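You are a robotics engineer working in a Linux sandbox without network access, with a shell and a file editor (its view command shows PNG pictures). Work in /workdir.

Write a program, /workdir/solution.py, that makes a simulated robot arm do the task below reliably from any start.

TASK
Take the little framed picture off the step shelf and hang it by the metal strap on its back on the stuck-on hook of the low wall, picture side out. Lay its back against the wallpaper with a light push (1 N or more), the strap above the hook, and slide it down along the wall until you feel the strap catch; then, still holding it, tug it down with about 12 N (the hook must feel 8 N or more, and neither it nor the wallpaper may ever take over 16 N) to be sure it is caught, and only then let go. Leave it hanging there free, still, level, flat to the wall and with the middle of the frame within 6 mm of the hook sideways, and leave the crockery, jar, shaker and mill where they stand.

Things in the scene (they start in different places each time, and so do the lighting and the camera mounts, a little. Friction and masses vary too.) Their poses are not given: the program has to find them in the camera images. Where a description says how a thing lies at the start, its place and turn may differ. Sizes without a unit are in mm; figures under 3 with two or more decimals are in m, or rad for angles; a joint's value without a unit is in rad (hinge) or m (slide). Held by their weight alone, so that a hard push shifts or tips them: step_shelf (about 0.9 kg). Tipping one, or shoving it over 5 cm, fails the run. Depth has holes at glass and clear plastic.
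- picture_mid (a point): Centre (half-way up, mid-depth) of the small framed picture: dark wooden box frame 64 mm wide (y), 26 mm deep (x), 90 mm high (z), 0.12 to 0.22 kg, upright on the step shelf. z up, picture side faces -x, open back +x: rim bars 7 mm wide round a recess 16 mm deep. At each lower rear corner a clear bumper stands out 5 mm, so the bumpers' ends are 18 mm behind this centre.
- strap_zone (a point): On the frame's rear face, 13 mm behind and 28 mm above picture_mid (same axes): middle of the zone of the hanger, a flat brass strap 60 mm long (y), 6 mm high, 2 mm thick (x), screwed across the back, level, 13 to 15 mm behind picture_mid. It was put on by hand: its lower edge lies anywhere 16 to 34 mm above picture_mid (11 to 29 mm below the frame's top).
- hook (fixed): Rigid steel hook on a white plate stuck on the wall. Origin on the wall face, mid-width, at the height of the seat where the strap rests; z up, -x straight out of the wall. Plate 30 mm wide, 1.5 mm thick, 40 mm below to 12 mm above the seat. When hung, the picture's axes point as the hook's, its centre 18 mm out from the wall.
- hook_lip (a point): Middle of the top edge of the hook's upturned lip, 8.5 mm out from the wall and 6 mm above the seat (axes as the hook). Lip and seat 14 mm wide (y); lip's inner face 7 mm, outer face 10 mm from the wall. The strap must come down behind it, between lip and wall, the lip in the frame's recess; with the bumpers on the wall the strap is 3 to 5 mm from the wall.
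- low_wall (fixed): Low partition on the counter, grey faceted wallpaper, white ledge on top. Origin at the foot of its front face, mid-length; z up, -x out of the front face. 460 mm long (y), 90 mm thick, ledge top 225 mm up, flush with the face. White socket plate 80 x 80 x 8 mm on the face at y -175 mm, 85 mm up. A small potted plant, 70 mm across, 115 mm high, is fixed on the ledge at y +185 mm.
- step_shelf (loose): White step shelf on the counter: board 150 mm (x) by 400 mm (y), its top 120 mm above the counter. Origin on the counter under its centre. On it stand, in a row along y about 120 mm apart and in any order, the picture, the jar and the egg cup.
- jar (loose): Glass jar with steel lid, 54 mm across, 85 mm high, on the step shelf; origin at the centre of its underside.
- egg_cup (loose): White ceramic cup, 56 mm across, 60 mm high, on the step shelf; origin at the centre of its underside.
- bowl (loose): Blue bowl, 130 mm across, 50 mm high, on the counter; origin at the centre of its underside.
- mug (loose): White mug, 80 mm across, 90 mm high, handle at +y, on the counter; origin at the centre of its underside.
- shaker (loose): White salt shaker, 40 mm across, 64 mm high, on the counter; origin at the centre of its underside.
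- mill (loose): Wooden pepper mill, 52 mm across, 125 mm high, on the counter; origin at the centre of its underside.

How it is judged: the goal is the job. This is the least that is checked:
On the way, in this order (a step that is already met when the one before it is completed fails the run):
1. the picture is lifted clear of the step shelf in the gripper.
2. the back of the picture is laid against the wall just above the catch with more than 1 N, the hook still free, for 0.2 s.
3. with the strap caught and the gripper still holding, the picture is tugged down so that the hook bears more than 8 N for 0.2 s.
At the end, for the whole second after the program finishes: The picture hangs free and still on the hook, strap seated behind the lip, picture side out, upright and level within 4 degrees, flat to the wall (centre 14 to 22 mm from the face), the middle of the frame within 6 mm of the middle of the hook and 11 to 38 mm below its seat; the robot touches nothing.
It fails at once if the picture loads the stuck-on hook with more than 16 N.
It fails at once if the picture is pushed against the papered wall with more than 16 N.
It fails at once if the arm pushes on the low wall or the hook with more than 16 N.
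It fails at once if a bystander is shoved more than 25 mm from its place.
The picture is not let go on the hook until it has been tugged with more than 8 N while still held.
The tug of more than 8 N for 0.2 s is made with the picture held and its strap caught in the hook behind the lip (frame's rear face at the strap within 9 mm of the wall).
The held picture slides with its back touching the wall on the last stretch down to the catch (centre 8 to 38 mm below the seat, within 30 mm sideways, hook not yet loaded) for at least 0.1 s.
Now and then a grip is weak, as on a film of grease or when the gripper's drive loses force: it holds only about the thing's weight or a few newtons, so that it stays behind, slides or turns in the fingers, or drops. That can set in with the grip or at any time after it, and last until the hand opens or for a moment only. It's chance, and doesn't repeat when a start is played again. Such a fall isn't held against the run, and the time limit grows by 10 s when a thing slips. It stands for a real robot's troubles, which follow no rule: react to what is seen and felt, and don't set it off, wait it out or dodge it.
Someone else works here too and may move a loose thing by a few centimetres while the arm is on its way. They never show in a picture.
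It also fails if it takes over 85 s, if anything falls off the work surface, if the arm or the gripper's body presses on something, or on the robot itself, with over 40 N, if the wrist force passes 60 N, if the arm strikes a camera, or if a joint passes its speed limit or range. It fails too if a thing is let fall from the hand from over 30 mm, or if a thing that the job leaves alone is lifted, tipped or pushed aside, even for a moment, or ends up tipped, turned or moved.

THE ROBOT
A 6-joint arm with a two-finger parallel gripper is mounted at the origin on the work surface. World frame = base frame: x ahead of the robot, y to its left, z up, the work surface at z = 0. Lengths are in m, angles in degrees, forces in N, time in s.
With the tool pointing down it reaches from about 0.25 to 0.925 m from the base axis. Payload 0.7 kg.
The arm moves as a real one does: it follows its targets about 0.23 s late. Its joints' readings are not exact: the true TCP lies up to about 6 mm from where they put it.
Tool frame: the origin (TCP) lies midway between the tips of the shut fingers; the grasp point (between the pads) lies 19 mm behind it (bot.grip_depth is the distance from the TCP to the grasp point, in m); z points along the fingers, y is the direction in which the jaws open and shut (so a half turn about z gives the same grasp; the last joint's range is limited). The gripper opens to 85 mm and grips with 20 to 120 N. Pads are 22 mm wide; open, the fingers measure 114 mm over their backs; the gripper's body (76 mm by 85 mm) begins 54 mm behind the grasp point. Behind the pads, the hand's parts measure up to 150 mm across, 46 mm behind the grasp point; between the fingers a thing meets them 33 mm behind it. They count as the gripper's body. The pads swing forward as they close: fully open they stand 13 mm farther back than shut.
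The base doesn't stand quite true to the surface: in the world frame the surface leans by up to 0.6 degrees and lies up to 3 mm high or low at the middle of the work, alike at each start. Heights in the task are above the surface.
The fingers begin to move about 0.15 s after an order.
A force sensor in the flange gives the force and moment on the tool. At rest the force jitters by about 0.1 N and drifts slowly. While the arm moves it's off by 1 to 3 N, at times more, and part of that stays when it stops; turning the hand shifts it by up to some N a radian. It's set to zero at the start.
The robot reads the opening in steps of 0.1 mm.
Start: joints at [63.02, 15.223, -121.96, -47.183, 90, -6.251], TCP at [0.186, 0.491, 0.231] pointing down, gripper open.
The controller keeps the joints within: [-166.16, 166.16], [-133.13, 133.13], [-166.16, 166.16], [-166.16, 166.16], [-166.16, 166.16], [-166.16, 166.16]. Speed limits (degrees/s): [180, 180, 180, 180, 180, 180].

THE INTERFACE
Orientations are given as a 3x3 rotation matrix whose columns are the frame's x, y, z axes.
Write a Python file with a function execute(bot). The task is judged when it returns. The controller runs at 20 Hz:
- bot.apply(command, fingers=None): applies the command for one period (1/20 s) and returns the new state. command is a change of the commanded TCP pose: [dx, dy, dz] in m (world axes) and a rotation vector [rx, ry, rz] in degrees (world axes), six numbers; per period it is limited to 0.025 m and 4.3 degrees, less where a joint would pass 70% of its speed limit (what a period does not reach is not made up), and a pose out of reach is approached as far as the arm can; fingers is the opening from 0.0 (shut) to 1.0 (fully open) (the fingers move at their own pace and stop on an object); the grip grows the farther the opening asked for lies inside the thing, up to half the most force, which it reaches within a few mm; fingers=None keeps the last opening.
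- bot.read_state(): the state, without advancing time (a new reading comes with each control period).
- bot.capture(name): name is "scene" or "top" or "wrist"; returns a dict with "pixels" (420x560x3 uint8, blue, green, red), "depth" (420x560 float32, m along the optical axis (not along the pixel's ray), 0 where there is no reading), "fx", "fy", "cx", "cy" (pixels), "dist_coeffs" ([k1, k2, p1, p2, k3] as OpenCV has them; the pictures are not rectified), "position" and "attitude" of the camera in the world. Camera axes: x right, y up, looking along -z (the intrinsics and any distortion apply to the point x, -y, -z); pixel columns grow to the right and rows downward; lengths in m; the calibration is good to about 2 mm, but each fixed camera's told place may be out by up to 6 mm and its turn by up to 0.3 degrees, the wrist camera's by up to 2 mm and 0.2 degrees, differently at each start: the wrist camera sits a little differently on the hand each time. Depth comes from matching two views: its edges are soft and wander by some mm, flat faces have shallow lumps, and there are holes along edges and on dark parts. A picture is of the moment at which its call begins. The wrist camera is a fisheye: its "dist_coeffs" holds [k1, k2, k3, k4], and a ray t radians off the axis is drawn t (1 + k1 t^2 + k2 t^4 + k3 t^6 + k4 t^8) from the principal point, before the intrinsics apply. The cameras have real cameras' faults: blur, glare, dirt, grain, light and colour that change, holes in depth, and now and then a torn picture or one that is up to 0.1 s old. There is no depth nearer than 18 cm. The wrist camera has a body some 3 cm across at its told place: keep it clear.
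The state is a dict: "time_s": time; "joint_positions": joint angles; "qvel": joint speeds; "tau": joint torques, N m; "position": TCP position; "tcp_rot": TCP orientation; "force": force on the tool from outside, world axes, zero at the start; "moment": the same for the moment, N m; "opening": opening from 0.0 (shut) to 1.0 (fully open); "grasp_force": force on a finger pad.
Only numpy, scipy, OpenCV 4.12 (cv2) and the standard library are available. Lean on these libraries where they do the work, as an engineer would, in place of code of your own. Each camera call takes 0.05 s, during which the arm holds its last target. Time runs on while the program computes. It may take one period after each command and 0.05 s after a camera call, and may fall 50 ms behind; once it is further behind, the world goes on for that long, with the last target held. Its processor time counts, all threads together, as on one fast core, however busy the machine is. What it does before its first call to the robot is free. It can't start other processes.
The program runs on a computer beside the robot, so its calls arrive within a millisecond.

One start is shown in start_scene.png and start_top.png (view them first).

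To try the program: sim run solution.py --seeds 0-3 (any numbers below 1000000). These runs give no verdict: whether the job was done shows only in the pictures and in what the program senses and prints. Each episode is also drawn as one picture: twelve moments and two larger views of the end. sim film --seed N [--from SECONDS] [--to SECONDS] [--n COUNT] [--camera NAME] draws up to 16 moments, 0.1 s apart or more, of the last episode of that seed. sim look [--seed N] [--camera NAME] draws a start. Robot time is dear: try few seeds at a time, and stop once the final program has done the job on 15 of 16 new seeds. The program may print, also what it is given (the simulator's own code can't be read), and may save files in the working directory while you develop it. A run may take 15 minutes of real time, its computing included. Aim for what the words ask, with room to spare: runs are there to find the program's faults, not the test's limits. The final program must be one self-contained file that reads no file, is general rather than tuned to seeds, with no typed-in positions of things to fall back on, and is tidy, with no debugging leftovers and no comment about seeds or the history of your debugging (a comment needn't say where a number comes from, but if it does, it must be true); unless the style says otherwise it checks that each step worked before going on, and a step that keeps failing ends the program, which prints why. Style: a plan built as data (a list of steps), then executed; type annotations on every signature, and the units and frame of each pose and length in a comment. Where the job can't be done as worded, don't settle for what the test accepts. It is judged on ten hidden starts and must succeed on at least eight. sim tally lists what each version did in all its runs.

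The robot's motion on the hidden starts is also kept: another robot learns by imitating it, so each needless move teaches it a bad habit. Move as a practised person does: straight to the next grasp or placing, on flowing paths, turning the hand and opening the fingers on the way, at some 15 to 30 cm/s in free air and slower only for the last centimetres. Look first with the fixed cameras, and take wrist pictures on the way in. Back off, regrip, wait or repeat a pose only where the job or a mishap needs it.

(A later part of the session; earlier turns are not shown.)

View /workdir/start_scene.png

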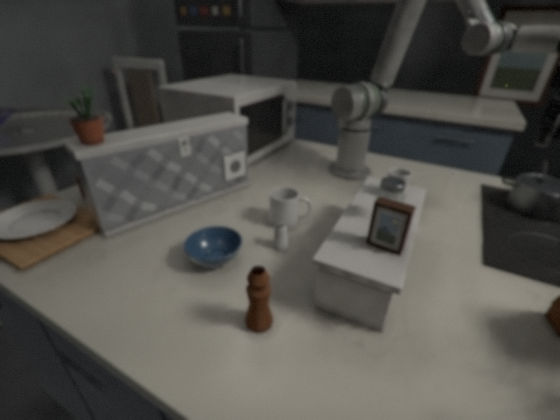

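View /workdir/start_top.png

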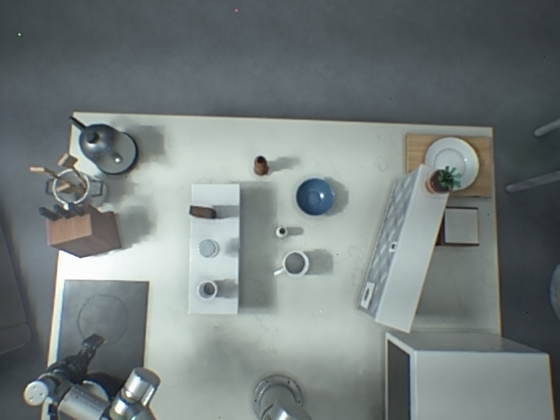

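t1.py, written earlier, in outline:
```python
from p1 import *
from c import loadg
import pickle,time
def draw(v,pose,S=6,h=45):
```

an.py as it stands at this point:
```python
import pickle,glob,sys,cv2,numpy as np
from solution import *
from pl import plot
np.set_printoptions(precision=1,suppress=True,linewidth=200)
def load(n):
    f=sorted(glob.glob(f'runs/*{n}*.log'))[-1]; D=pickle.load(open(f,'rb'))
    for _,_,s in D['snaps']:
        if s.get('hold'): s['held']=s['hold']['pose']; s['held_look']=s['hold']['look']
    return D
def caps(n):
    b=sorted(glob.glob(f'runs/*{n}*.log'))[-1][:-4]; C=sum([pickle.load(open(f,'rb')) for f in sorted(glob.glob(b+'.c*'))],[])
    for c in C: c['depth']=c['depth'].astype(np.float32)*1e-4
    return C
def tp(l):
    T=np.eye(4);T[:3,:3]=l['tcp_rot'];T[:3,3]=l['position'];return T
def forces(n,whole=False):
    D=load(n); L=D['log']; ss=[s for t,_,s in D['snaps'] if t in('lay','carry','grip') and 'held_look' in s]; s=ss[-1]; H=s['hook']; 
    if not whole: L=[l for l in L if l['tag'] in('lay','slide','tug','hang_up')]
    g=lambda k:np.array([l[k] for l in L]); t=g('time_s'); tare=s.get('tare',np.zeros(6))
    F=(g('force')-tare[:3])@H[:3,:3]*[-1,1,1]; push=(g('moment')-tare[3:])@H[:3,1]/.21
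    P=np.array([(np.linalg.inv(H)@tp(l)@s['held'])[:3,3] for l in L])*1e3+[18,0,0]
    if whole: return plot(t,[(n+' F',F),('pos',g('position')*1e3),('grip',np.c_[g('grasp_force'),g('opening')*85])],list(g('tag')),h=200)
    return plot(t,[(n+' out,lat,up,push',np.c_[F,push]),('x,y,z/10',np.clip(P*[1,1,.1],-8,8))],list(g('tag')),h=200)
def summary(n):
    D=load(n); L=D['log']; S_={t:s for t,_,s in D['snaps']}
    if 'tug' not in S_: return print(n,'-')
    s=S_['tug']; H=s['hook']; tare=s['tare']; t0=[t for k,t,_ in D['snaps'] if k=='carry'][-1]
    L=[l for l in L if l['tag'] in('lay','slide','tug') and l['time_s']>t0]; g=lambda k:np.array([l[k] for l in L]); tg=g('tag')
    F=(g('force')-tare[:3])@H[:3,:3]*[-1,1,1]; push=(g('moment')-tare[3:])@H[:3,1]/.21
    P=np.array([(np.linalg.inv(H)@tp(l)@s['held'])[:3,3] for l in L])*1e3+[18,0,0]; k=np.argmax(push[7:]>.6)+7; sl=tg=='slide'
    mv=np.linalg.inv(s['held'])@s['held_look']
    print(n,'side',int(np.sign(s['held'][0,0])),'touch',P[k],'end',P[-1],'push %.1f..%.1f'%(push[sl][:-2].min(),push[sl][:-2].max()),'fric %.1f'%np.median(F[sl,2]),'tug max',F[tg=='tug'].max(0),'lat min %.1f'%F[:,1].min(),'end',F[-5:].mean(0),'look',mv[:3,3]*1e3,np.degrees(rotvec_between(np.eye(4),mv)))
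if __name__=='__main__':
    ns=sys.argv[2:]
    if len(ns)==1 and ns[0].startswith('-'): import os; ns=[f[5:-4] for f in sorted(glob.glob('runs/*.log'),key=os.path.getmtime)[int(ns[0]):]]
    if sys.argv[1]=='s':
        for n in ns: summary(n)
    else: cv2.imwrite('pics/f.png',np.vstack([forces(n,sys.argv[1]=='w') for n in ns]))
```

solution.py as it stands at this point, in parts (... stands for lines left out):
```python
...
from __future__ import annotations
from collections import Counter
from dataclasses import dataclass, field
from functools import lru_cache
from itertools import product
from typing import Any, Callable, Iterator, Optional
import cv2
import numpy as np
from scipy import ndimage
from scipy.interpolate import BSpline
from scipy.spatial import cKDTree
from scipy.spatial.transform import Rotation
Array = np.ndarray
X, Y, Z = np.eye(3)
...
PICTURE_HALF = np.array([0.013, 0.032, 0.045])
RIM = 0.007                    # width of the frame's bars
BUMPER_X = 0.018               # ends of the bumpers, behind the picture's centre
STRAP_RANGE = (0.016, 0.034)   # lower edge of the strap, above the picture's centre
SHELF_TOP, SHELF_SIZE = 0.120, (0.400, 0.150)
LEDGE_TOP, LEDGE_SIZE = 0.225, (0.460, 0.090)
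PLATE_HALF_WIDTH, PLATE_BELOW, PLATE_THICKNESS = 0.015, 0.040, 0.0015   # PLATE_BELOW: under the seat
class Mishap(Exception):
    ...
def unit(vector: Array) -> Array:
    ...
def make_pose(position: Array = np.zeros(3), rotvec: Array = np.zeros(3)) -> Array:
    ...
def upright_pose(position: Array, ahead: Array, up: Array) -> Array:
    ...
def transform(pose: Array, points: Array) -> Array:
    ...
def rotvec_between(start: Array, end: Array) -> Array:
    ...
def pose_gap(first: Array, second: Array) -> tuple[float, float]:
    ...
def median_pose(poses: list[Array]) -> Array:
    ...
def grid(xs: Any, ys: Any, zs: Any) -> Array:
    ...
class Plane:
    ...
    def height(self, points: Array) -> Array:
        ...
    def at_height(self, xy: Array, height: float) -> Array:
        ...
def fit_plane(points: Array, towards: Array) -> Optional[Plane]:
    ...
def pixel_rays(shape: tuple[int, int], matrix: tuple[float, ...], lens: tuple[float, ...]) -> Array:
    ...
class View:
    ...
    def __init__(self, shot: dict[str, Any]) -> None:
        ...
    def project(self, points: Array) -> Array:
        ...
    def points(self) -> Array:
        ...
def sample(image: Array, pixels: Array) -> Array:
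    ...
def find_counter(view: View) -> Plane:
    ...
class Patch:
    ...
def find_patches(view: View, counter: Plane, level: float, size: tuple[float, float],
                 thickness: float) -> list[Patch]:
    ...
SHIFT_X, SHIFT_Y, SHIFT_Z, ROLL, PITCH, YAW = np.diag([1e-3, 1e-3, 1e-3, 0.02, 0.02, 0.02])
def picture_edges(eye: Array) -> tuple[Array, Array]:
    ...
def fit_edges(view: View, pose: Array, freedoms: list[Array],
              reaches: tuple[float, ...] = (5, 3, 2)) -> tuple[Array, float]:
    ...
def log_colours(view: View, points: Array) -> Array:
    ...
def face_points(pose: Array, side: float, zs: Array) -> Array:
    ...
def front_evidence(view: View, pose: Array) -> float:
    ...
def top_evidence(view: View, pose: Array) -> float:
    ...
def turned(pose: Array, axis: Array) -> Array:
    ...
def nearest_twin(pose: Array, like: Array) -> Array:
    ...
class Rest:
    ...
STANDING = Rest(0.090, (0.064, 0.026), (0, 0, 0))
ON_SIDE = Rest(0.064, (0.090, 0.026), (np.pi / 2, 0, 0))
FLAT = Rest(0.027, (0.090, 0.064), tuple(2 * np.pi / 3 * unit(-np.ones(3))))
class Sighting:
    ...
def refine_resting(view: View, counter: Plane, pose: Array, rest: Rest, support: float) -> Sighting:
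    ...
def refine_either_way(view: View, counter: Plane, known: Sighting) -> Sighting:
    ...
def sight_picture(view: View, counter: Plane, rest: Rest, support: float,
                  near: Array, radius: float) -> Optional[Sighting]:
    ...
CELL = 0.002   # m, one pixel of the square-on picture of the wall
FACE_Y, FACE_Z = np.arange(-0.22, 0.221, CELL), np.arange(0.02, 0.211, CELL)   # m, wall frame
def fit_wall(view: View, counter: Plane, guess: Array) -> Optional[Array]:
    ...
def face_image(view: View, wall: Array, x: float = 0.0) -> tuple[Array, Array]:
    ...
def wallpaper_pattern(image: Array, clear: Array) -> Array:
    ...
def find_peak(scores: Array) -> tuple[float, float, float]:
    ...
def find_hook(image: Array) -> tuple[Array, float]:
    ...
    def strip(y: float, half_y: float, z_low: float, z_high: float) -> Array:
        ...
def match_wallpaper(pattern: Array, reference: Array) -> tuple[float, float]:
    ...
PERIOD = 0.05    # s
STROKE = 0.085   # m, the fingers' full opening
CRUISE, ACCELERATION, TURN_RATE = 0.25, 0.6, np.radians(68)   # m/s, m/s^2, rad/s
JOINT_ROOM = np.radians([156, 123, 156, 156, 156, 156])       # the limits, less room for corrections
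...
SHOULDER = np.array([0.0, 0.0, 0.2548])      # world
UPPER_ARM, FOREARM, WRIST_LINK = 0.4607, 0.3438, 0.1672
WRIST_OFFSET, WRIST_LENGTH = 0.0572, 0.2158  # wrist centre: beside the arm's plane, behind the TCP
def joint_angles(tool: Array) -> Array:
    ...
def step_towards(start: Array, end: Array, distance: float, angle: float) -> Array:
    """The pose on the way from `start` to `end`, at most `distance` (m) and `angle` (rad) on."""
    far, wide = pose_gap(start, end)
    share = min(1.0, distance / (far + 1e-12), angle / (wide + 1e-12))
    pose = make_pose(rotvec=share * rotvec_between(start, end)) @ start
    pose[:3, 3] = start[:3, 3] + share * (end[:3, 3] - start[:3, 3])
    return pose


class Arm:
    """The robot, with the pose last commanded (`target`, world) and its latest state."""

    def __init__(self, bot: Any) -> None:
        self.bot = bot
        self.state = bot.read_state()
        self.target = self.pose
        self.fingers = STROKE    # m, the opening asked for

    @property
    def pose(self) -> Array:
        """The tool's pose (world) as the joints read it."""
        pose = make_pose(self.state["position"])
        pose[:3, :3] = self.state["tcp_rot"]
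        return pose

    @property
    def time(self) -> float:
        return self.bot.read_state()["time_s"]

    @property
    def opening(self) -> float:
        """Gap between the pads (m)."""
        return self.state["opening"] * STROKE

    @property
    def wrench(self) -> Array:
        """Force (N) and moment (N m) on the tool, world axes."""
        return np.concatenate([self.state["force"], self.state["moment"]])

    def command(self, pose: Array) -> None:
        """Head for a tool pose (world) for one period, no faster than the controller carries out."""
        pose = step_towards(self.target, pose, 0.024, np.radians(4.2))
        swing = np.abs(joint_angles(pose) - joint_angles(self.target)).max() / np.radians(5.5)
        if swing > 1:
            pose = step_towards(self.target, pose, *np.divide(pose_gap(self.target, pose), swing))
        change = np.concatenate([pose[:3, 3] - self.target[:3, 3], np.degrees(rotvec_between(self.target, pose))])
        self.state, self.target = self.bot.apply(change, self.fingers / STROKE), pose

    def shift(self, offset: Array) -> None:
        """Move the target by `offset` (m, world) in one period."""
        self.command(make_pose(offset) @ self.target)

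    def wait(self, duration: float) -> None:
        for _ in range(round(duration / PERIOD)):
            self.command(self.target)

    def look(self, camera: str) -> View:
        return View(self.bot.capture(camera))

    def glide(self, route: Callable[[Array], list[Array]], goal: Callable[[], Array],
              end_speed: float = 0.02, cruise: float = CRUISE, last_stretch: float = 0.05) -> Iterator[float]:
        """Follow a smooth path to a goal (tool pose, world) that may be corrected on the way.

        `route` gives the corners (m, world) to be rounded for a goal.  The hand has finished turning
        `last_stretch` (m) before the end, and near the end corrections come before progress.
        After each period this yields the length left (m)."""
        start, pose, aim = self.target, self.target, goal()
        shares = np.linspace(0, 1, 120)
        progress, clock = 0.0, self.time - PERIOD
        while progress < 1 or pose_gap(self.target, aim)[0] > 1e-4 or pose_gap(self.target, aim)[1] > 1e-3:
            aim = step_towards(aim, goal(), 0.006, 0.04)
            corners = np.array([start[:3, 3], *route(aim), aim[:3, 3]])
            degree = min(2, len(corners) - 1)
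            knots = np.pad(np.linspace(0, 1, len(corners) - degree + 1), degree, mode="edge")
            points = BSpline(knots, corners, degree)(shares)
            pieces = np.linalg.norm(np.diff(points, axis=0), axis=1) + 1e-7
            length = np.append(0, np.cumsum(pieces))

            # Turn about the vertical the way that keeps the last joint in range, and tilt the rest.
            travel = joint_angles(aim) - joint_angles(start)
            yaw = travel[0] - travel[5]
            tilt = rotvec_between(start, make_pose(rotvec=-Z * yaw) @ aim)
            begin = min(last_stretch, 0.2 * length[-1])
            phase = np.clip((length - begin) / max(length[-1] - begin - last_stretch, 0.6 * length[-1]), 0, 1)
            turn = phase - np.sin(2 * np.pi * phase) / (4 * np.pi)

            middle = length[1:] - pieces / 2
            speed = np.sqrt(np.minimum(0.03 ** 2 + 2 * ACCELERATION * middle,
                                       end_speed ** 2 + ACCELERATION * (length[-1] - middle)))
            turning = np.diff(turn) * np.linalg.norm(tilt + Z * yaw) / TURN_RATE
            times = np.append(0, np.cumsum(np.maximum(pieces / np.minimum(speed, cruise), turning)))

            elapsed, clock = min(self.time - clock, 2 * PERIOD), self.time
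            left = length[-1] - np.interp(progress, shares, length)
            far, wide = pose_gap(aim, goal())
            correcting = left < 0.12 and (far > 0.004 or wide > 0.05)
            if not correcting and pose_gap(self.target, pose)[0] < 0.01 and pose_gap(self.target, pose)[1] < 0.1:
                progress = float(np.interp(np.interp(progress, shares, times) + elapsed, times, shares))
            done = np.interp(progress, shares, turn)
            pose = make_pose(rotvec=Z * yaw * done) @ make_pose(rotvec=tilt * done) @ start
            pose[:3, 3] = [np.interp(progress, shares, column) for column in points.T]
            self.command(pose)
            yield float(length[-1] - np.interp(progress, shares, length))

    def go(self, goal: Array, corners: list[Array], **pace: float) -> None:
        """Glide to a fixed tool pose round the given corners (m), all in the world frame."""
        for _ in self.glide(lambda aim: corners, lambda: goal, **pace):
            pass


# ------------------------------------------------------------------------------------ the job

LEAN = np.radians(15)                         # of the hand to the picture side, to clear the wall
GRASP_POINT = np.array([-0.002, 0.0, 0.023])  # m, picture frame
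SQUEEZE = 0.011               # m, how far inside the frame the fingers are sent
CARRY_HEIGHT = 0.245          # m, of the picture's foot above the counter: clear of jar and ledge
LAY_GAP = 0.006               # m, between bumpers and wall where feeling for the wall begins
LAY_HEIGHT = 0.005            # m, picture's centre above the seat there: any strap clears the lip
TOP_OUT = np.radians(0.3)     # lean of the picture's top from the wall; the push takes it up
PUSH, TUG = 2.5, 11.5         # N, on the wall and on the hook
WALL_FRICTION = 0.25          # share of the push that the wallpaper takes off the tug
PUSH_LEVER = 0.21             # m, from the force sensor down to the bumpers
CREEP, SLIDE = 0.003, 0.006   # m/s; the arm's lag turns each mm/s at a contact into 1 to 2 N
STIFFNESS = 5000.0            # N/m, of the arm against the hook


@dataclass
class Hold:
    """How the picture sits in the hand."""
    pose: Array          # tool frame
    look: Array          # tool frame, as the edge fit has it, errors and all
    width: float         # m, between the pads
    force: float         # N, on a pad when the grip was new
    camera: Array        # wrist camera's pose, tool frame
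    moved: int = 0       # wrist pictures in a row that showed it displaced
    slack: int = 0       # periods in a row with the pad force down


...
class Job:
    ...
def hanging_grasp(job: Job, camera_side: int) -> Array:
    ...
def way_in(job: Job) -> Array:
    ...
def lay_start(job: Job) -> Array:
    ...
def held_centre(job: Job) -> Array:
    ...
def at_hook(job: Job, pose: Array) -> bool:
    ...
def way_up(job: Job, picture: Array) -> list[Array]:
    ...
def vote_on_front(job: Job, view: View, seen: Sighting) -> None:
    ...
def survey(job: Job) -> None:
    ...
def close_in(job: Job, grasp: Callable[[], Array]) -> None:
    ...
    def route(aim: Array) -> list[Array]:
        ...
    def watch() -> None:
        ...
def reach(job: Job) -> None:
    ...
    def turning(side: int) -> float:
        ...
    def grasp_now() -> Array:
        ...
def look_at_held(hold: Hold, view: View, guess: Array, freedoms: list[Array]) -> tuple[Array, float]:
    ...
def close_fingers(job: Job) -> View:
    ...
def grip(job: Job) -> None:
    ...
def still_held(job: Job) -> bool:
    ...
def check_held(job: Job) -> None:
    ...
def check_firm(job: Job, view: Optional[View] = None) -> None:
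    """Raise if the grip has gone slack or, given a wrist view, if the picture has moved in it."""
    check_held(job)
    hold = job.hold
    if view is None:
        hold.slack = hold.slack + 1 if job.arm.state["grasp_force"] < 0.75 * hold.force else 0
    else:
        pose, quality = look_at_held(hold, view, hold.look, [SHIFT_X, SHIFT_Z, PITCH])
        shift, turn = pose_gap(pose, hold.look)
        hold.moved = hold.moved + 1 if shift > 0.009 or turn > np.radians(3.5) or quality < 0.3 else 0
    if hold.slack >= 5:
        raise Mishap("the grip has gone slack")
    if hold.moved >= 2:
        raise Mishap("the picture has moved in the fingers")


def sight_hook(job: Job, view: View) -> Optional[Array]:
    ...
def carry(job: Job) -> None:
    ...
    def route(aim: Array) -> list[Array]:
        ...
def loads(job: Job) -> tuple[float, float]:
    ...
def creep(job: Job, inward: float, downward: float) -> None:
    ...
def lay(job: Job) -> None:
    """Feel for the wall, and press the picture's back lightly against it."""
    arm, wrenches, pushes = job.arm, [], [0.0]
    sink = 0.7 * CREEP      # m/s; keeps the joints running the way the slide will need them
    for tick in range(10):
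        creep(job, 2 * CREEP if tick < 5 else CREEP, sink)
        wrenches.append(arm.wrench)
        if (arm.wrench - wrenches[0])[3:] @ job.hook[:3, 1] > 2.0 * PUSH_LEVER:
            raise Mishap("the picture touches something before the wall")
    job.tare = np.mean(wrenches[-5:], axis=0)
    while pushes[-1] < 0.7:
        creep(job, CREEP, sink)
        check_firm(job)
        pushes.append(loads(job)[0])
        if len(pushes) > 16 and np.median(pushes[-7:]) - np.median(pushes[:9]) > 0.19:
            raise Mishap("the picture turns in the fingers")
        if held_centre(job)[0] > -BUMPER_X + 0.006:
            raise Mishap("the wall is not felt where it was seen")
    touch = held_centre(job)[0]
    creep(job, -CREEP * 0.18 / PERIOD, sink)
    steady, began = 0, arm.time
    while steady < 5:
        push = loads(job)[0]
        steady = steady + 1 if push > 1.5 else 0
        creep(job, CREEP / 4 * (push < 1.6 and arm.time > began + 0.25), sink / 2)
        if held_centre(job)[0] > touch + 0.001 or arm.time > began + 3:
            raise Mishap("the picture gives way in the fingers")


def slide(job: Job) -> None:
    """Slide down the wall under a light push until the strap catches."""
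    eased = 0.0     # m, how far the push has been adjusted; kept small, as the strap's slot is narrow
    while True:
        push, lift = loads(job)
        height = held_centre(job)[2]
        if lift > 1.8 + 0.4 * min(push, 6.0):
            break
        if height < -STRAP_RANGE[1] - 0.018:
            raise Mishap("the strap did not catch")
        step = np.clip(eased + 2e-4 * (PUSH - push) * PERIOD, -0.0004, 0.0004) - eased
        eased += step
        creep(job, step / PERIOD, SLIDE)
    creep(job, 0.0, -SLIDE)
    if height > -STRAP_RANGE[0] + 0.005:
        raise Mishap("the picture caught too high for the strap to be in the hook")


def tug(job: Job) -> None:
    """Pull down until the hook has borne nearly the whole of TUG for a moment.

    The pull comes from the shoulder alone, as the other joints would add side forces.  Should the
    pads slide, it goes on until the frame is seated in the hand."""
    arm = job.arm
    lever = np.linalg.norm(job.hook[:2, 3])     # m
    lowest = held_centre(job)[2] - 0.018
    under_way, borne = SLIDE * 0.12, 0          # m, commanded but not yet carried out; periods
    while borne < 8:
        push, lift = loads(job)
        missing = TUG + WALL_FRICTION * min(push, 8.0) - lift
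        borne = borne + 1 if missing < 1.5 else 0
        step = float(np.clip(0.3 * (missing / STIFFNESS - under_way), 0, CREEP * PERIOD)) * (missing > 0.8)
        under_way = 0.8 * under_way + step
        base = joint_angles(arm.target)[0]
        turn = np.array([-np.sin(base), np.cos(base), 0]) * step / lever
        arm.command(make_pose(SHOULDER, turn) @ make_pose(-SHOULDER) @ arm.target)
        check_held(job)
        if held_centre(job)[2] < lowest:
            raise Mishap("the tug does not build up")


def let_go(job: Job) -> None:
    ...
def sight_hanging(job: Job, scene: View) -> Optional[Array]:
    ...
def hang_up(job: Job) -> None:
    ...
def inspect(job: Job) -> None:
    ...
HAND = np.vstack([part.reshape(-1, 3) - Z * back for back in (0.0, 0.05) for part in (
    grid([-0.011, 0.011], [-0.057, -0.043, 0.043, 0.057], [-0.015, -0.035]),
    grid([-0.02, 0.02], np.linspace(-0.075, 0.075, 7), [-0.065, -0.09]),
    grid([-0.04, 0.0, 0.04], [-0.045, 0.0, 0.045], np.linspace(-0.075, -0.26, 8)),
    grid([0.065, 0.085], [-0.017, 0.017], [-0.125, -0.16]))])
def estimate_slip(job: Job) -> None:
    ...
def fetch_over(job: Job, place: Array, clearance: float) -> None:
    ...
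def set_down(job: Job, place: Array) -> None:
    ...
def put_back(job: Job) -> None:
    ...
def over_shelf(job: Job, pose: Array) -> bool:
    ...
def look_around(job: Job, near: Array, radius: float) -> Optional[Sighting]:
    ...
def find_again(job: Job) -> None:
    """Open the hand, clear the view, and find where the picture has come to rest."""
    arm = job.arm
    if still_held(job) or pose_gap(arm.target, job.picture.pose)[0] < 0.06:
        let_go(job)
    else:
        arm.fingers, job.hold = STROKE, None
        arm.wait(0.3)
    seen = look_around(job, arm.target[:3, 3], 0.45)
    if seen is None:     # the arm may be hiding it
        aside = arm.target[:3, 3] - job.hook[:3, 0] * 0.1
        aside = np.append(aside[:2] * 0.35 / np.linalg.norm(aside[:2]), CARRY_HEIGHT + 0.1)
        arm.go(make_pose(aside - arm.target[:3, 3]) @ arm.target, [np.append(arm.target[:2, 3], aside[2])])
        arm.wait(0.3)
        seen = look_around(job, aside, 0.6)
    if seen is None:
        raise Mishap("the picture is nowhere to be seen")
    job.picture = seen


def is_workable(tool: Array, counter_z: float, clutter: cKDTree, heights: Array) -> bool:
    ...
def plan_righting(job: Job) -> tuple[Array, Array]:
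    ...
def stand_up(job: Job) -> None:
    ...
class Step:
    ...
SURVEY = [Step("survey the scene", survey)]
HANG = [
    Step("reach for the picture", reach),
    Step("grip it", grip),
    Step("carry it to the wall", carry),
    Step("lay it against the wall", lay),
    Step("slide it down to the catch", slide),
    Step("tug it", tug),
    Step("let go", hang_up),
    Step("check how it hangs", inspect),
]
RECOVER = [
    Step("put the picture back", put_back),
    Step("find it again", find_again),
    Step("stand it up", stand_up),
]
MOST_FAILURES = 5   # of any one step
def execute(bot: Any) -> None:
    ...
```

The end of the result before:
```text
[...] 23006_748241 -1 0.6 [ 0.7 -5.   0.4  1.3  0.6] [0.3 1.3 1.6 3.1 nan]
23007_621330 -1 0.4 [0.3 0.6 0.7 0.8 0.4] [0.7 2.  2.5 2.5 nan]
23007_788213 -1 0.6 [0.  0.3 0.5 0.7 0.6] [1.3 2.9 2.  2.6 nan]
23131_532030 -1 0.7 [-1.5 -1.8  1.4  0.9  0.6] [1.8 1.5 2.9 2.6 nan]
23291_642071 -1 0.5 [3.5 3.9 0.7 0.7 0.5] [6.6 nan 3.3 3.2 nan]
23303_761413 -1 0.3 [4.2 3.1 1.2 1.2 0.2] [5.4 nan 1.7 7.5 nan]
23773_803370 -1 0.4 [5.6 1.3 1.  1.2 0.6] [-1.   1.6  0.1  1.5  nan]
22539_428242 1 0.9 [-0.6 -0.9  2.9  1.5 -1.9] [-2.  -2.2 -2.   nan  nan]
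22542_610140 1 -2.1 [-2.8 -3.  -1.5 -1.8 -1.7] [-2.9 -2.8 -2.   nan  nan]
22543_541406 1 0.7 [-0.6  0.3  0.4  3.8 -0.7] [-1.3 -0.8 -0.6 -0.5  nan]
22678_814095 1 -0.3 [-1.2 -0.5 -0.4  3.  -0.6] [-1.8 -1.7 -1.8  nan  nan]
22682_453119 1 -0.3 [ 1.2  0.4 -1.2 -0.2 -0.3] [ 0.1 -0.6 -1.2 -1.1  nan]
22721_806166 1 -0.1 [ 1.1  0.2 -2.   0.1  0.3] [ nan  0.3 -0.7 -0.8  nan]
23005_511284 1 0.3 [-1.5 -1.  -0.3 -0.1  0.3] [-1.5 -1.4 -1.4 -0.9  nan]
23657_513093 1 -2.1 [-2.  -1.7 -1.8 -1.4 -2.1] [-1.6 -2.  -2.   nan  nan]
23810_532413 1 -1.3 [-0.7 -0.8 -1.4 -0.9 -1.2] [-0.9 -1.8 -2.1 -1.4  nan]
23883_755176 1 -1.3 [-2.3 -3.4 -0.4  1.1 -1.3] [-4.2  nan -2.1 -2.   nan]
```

```bash
cd /workdir; python3 - <<'E'
s=open('p4.py').read()
s=s.replace('''    slack: int = 0       # periods in a row with the pad force down
''','''    slack: int = 0       # periods in a row with the pad force down
    faltered: bool = False   # whether the pad force has been down at all
''')
s=s.replace('''< 0.75 * hold.force else 0
''','''< 0.75 * hold.force else 0
        hold.faltered |= hold.slack > 0
''')
s=s.replace('''    sink = 0.7 * CREEP  ''','''    earliest, latest = (-0.0025, 0.0018) if job.hold.faltered else (-0.004, 0.003)   # m, for the touch
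    sink = 0.7 * CREEP  ''')
s=s.replace('''        if held_centre(job)[0] > -BUMPER_X + 0.006:
            raise Mishap("the wall is not felt where it was seen")
    touch = held_centre(job)[0]
''','''        if held_centre(job)[0] + BUMPER_X > latest:
            raise Mishap("the wall is not felt where it was seen")
    touch = held_centre(job)[0]
''')
s=s.replace('''    steady, began = 0, arm.time
''','''    if touch + BUMPER_X < earliest:
        raise Mishap("the wall is felt sooner than it should be")
    steady, began = 0, arm.time
''')
s=s.replace('''        height = held_centre(job)[2]
        if lift > 1.8''','''        if lift > 1.8''').replace("        if height < -STRAP_RANGE[1] - 0.018:","        if held_centre(job)[2] < LOWEST:")
s=s.replace('''    if height > -STRAP_RANGE[0] + 0.005:
        raise Mishap("the picture caught too high for the strap to be in the hook")
''','')
s=s.replace("    lowest = held_centre(job)[2] - 0.018\n","").replace('''        if held_centre(job)[2] < lowest:
''','''        if lift > 7.0 and held_centre(job)[2] > HIGHEST:
            raise Mishap("the picture caught too high for the strap to be in the hook")
        if held_centre(job)[2] < LOWEST:
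''')
s=s.replace("TOP_OUT =","""HIGHEST = -STRAP_RANGE[0] + 0.005   # m, its centre above the seat: the highest a true catch can be,
LOWEST = -STRAP_RANGE[1] - 0.018    # and the lowest, with the pads slid as far as they can
TOP_OUT =""",1)
s=s.replace('''        aside = arm.target[:3, 3] - job.hook[:3, 0] * 0.1
        aside = np.append(aside[:2] * 0.35 / np.linalg.norm(aside[:2]), CARRY_HEIGHT + 0.1)
''','''        aside = np.append(unit(job.shelf[:2, 3]) * 0.33, CARRY_HEIGHT + 0.1)     # m, world
''')
open('p4.py','w').write(s)
E
cat p1.py p2.py p3.py p4.py > solution.py; sim run dev.py --seeds 30-37 | grep -v drawn; python3 an.py s -8
cat > t15.py <<'E'
from an import *
import os
fs=sorted(glob.glob('runs/*.log'),key=os.path.getmtime)
for f in fs:
    D=load(f[5:-4]); a,b=[s['picture']['pose'] for k,t,s in D['snaps'] if k in('survey','reach')][:2]; g=pose_gap(a,b)
    if g[0]>.015 or g[1]>.15: print(f,round(g[0],3),round(np.degrees(g[1])))
o=[]
for f in fs[-5:]:
    L=load(f[5:-4])['log']; t=np.array([l['time_s'] for l in L]); P=np.array([l['position'] for l in L]); v=np.r_[0,np.linalg.norm(np.diff(P,axis=0),axis=1)/np.diff(t)]
    o.append(plot(t,[(f,np.c_[v*100,P[:,2]*100,np.abs([l['qvel'][5] for l in L])/3])],[l['tag'] for l in L]))
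cv2.imwrite('pics/f.png',np.vstack(o))
E
python3 t15.py
```

View /workdir/pics/f.png

```text
seed 30: ran (48.47 s, 0.32 s of it while the program computed)
  peaks (forces smoothed over 0.04 s; joint_speed as a share of its limit): {'wrist_N': 14.83, 'joint_speed': 0.37}
  printed:
    could not lay it against the wall at 11.2 s: the picture gives way in the fingers
    could not carry it to the wall at 24.9 s: the grip has gone slack
    it hangs +0.4 mm from the hook's middle and +1.2 degrees from level
    RUN 24115_586070 survey 0.2 | reach 2.6 | grip 0.4 | carry 4.3 | lay 3.6 | put_back 7.9 | find_again 1.6 | stand_up 0.0 | reach 1.1 | grip 0.4 | carry 2.6 | put_back 5.6 | find_again 1.6 | stand_up 0.0 | reach 1.1 | grip 0.4 | carry 4.3 | lay 3.2 | slide 3.4 | tug 1.0 | hang_up 1.4 | inspect 0.1
seed 31: ran (17.6 s)
  peaks (forces smoothed over 0.04 s; joint_speed as a share of its limit): {'wrist_N': 15.36, 'joint_speed': 0.46}
  printed:
    it hangs -0.0 mm from the hook's middle and -0.1 degrees from level
    RUN 24053_555365 survey 0.1 | reach 3.4 | grip 0.5 | carry 2.6 | lay 2.5 | slide 4.8 | tug 0.8 | hang_up 1.4 | inspect 0.0
seed 32: ran (17.45 s)
  peaks (forces smoothed over 0.04 s; joint_speed as a share of its limit): {'wrist_N': 13.34, 'joint_speed': 0.23}
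  printed:
    it hangs +0.1 mm from the hook's middle and -0.0 degrees from level
    RUN 24051_685217 survey 0.1 | reach 3.0 | grip 0.5 | carry 2.9 | lay 2.7 | slide 3.7 | tug 1.8 | hang_up 1.3 | inspect 0.1
seed 33: ran (17.2 s)
  peaks (forces smoothed over 0.04 s; joint_speed as a share of its limit): {'wrist_N': 13.4, 'joint_speed': 0.35}
  printed:
    it hangs +2.1 mm from the hook's middle and -0.0 degrees from level
    RUN 24050_739191 survey 0.1 | reach 2.8 | grip 0.5 | carry 3.4 | lay 2.1 | slide 4.4 | tug 1.1 | hang_up 1.3 | inspect 0.1
seed 34: ran (16.36 s, 0.11 s of it while the program computed)
  peaks (forces smoothed over 0.04 s; joint_speed as a share of its limit): {'wrist_N': 14.17, 'joint_speed': 0.22}
  printed:
    it hangs +0.3 mm from the hook's middle and +0.1 degrees from level
    RUN 24089_546334 survey 0.2 | reach 2.5 | grip 0.4 | carry 3.7 | lay 2.2 | slide 3.2 | tug 1.3 | hang_up 1.3 | inspect 0.1
seed 35: ran (19.32 s, 0.07 s of it while the program computed)
  peaks (forces smoothed over 0.04 s; joint_speed as a share of its limit): {'wrist_N': 15.61, 'joint_speed': 0.33}
  printed:
    it hangs +1.2 mm from the hook's middle and +0.4 degrees from level
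    RUN 24094_704150 survey 0.2 | reach 3.5 | grip 0.4 | carry 3.4 | lay 1.9 | slide 6.1 | tug 1.0 | hang_up 1.4 | inspect 0.1
seed 36: ran (18.05 s, 0.1 s of it while the program computed)
  peaks (forces smoothed over 0.04 s; joint_speed as a share of its limit): {'wrist_N': 13.01, 'joint_speed': 0.36}
  printed:
    it hangs +0.8 mm from the hook's middle and +2.0 degrees from level
    RUN 24098_718367 survey 0.2 | reach 3.0 | grip 0.4 | carry 4.1 | lay 2.3 | slide 4.0 | tug 1.2 | hang_up 1.4 | inspect 0.1
seed 37: ran (16.75 s)
  peaks (forces smoothed over 0.04 s; joint_speed as a share of its limit): {'wrist_N': 15.05, 'joint_speed': 0.31}
  printed:
    it hangs +0.2 mm from the hook's middle and -1.1 degrees from level
    RUN 24129_527382 survey 0.1 | reach 3.1 | grip 0.5 | carry 2.9 | lay 2.9 | slide 3.4 | tug 1.0 | hang_up 1.3 | inspect 0.1
8 run
24050_739191 side 1 touch [-1.2  0.   2.2] end [ -1.    0.6 -23.6] push 2.3..4.7 fric 1.6 tug max [ 7.3 -3.5 11.9] lat min -5.1 end [ 7.1 -4.6 11.7] look [-1.2 -0.  -3.2] [-0.   2.4 -0. ]
24051_685217 side -1 touch [0.7 0.1 0.8] end [  0.8   0.9 -20.4] push 1.6..4.2 fric 1.2 tug max [ 7.3 -2.9 12. ] lat min -5.1 end [ 7.  -5.  11.7] look [ 2.1 -0.  -3. ] [0.  0.9 0. ]
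24053_555365 side -1 touch [-0.2  0.   1.5] end [  0.1   0.5 -26.9] push 2.4..5.1 fric 1.4 tug max [ 9.2 -5.  12.4] lat min -6.5 end [ 9.  -5.8 12.3] look [ 1.2  0.  -1. ] [ 0.   0.2 -0. ]
24089_546334 side -1 touch [-0.9  0.2  1.9] end [ -0.6   0.8 -16.3] push 1.9..3.7 fric 1.1 tug max [ 7.9 -2.6 12.4] lat min -4.8 end [ 7.8 -4.4 12.3] look [ 3.4 -0.  -4.6] [0.  0.5 0. ]
24094_704150 side 1 touch [-1.9  0.6  2.6] end [ -1.6   1.  -33.1] push 2.3..4.6 fric 1.4 tug max [ 9.5 -4.3 12.7] lat min -5.9 end [ 9.4 -5.8 12.5] look [-0.7  0.  -2.3] [-0.  1.  0.]
24098_718367 side 1 touch [-0.9  0.1  2. ] end [ -0.8   0.9 -21.3] push 1.4..4.2 fric 1.4 tug max [ 6.7 -2.9 12. ] lat min -4.6 end [ 6.6 -4.2 11.7] look [-0.2 -0.   1.6] [-0.   0.7 -0. ]
24115_586070 side 1 touch [-0.3  0.1  1.6] end [ -0.    0.7 -19.1] push 4.0..5.3 fric 1.4 tug max [ 8.7 -4.1 12.4] lat min -5.7 end [ 8.6 -5.3 12. ] look [-0.5  0.   0. ] [0.  1.7 0. ]
24129_527382 side 1 touch [ 1.1 -0.1  0.5] end [  1.4   0.7 -19.1] push 1.6..5.2 fric 1.1 tug max [ 9.6 -3.5 12.8] lat min -5.0 end [ 9.3 -4.9 12.6] look [-0.3  0.  -0.9] [-0.  -0.9  0. ]
runs/22727_507163.log 0.007 180
runs/23007_788213.log 0.015 1
runs/23316_754407.log 0.014 179
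runs/24050_739191.log 0.016 6
```

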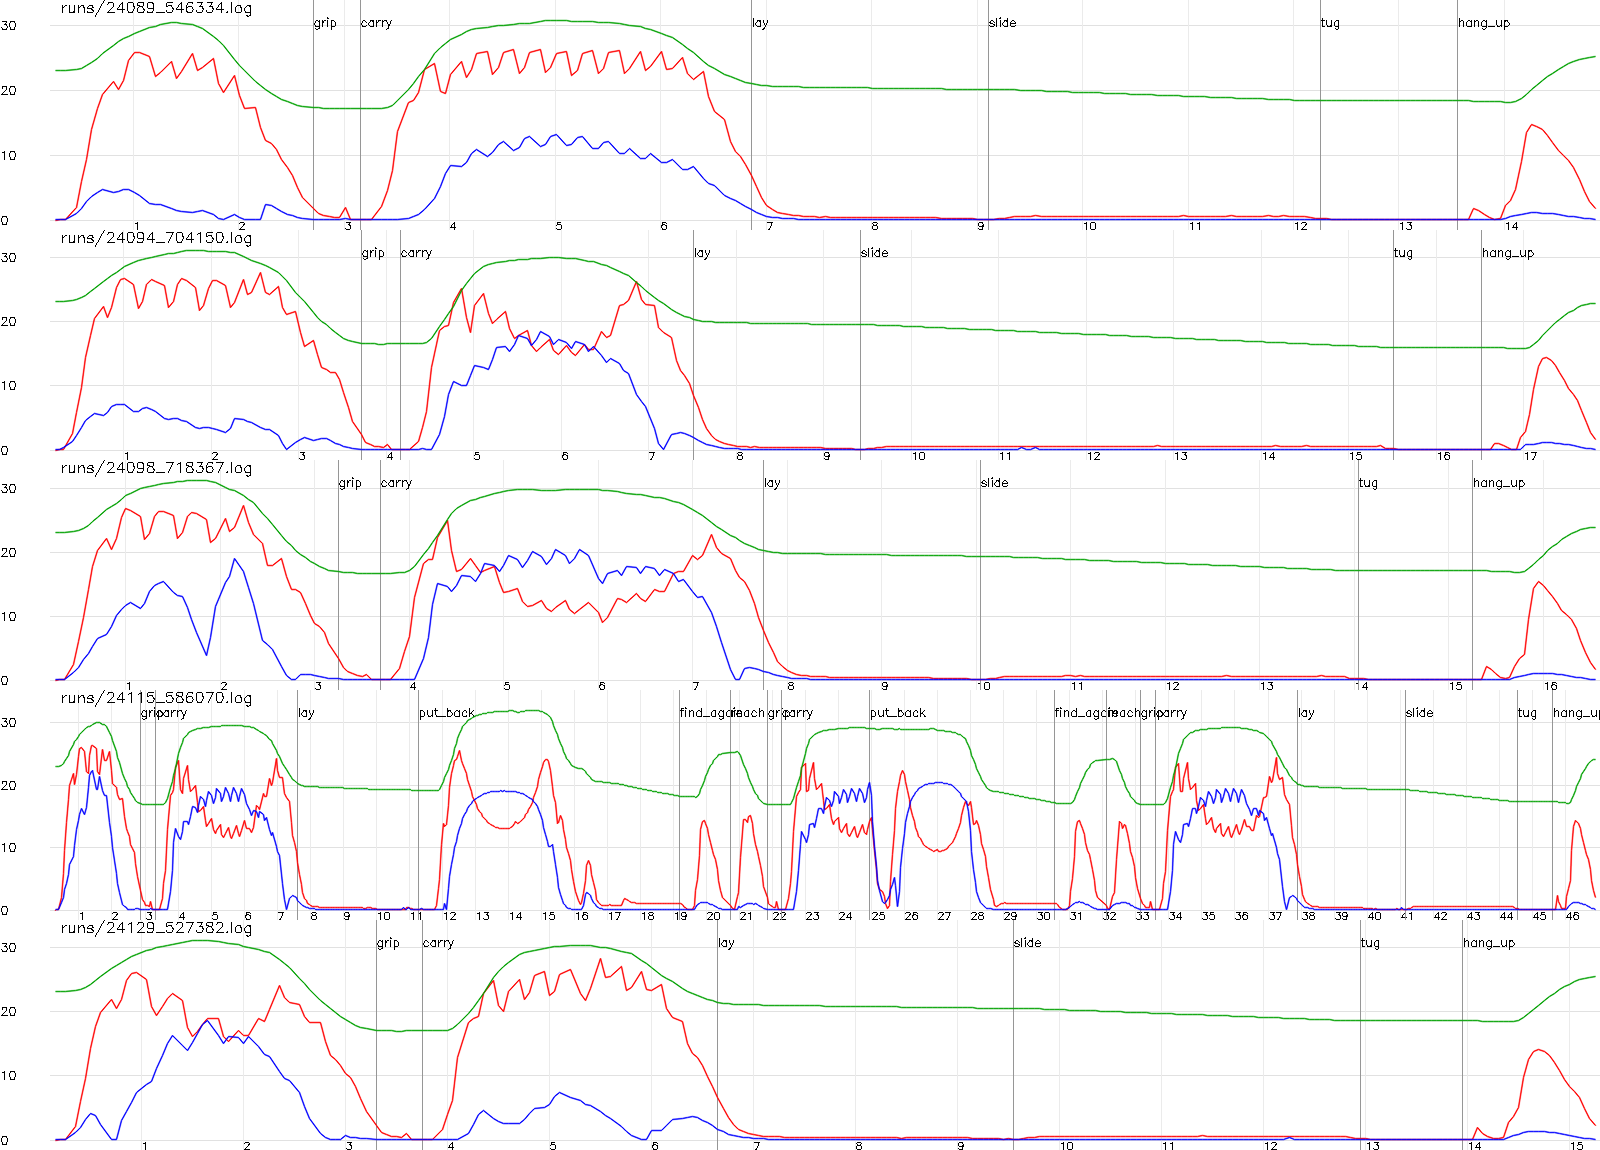

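```bash
cd /workdir; python3 - <<'E'
from an import *
from t1 import draw,tile
n='586070'; D=load(n); s=[s for k,t,s in D['snaps'] if k=='lay'][0]; L=[l for l in D['log'] if l['tag']=='lay' and l['time_s']<12]; g=lambda k:np.array([l[k] for l in L]); H=s['hook']
x=np.array([(np.linalg.inv(H)@tp(l)@s['held'])[0,3] for l in L])*1e3+18
cv2.imwrite('pics/f.png',np.vstack([plot(g('time_s'),[('push,x',np.c_[(g('moment')-s['tare'][3:])@H[:3,1]/.21,np.clip(x,-3,3)]),('gf',g('grasp_force'))]),forces(n,True)]))
ims=[]
for k,t,s in D['snaps']:
    if k=='put_back': print(t,np.linalg.inv([s for k,t,s in D['snaps'] if k=='grip'][0]['held'])@s['held']*[1,1,1,1e3])
print([ (round(l['time_s'],1),round(l['grasp_force'])) for l in D['log'] if 24<l['time_s']<25.5][::2])
E
```

View /workdir/pics/f.png

```text
19.125 [[   1.        0.        0.002    -6.2119]
 [  -0.        1.       -0.0001    0.0059]
 [  -0.002     0.0001    1.      -23.9384]
 [   0.        0.        0.     1000.    ]]
30.4833 [[   0.9363   -0.0067    0.3511  -16.1057]
 [   0.006     1.        0.0031    0.1144]
 [  -0.3511   -0.0008    0.9363   -7.6503]
 [   0.        0.        0.     1000.    ]]
[(24.0, 66), (24.1, 66), (24.3, 66), (24.4, 66), (24.5, 66), (24.6, 33), (24.8, 30), (24.9, 30), (25.0, 30), (25.1, 30), (25.2, 30), (25.3, 30), (25.4, 30)]
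```

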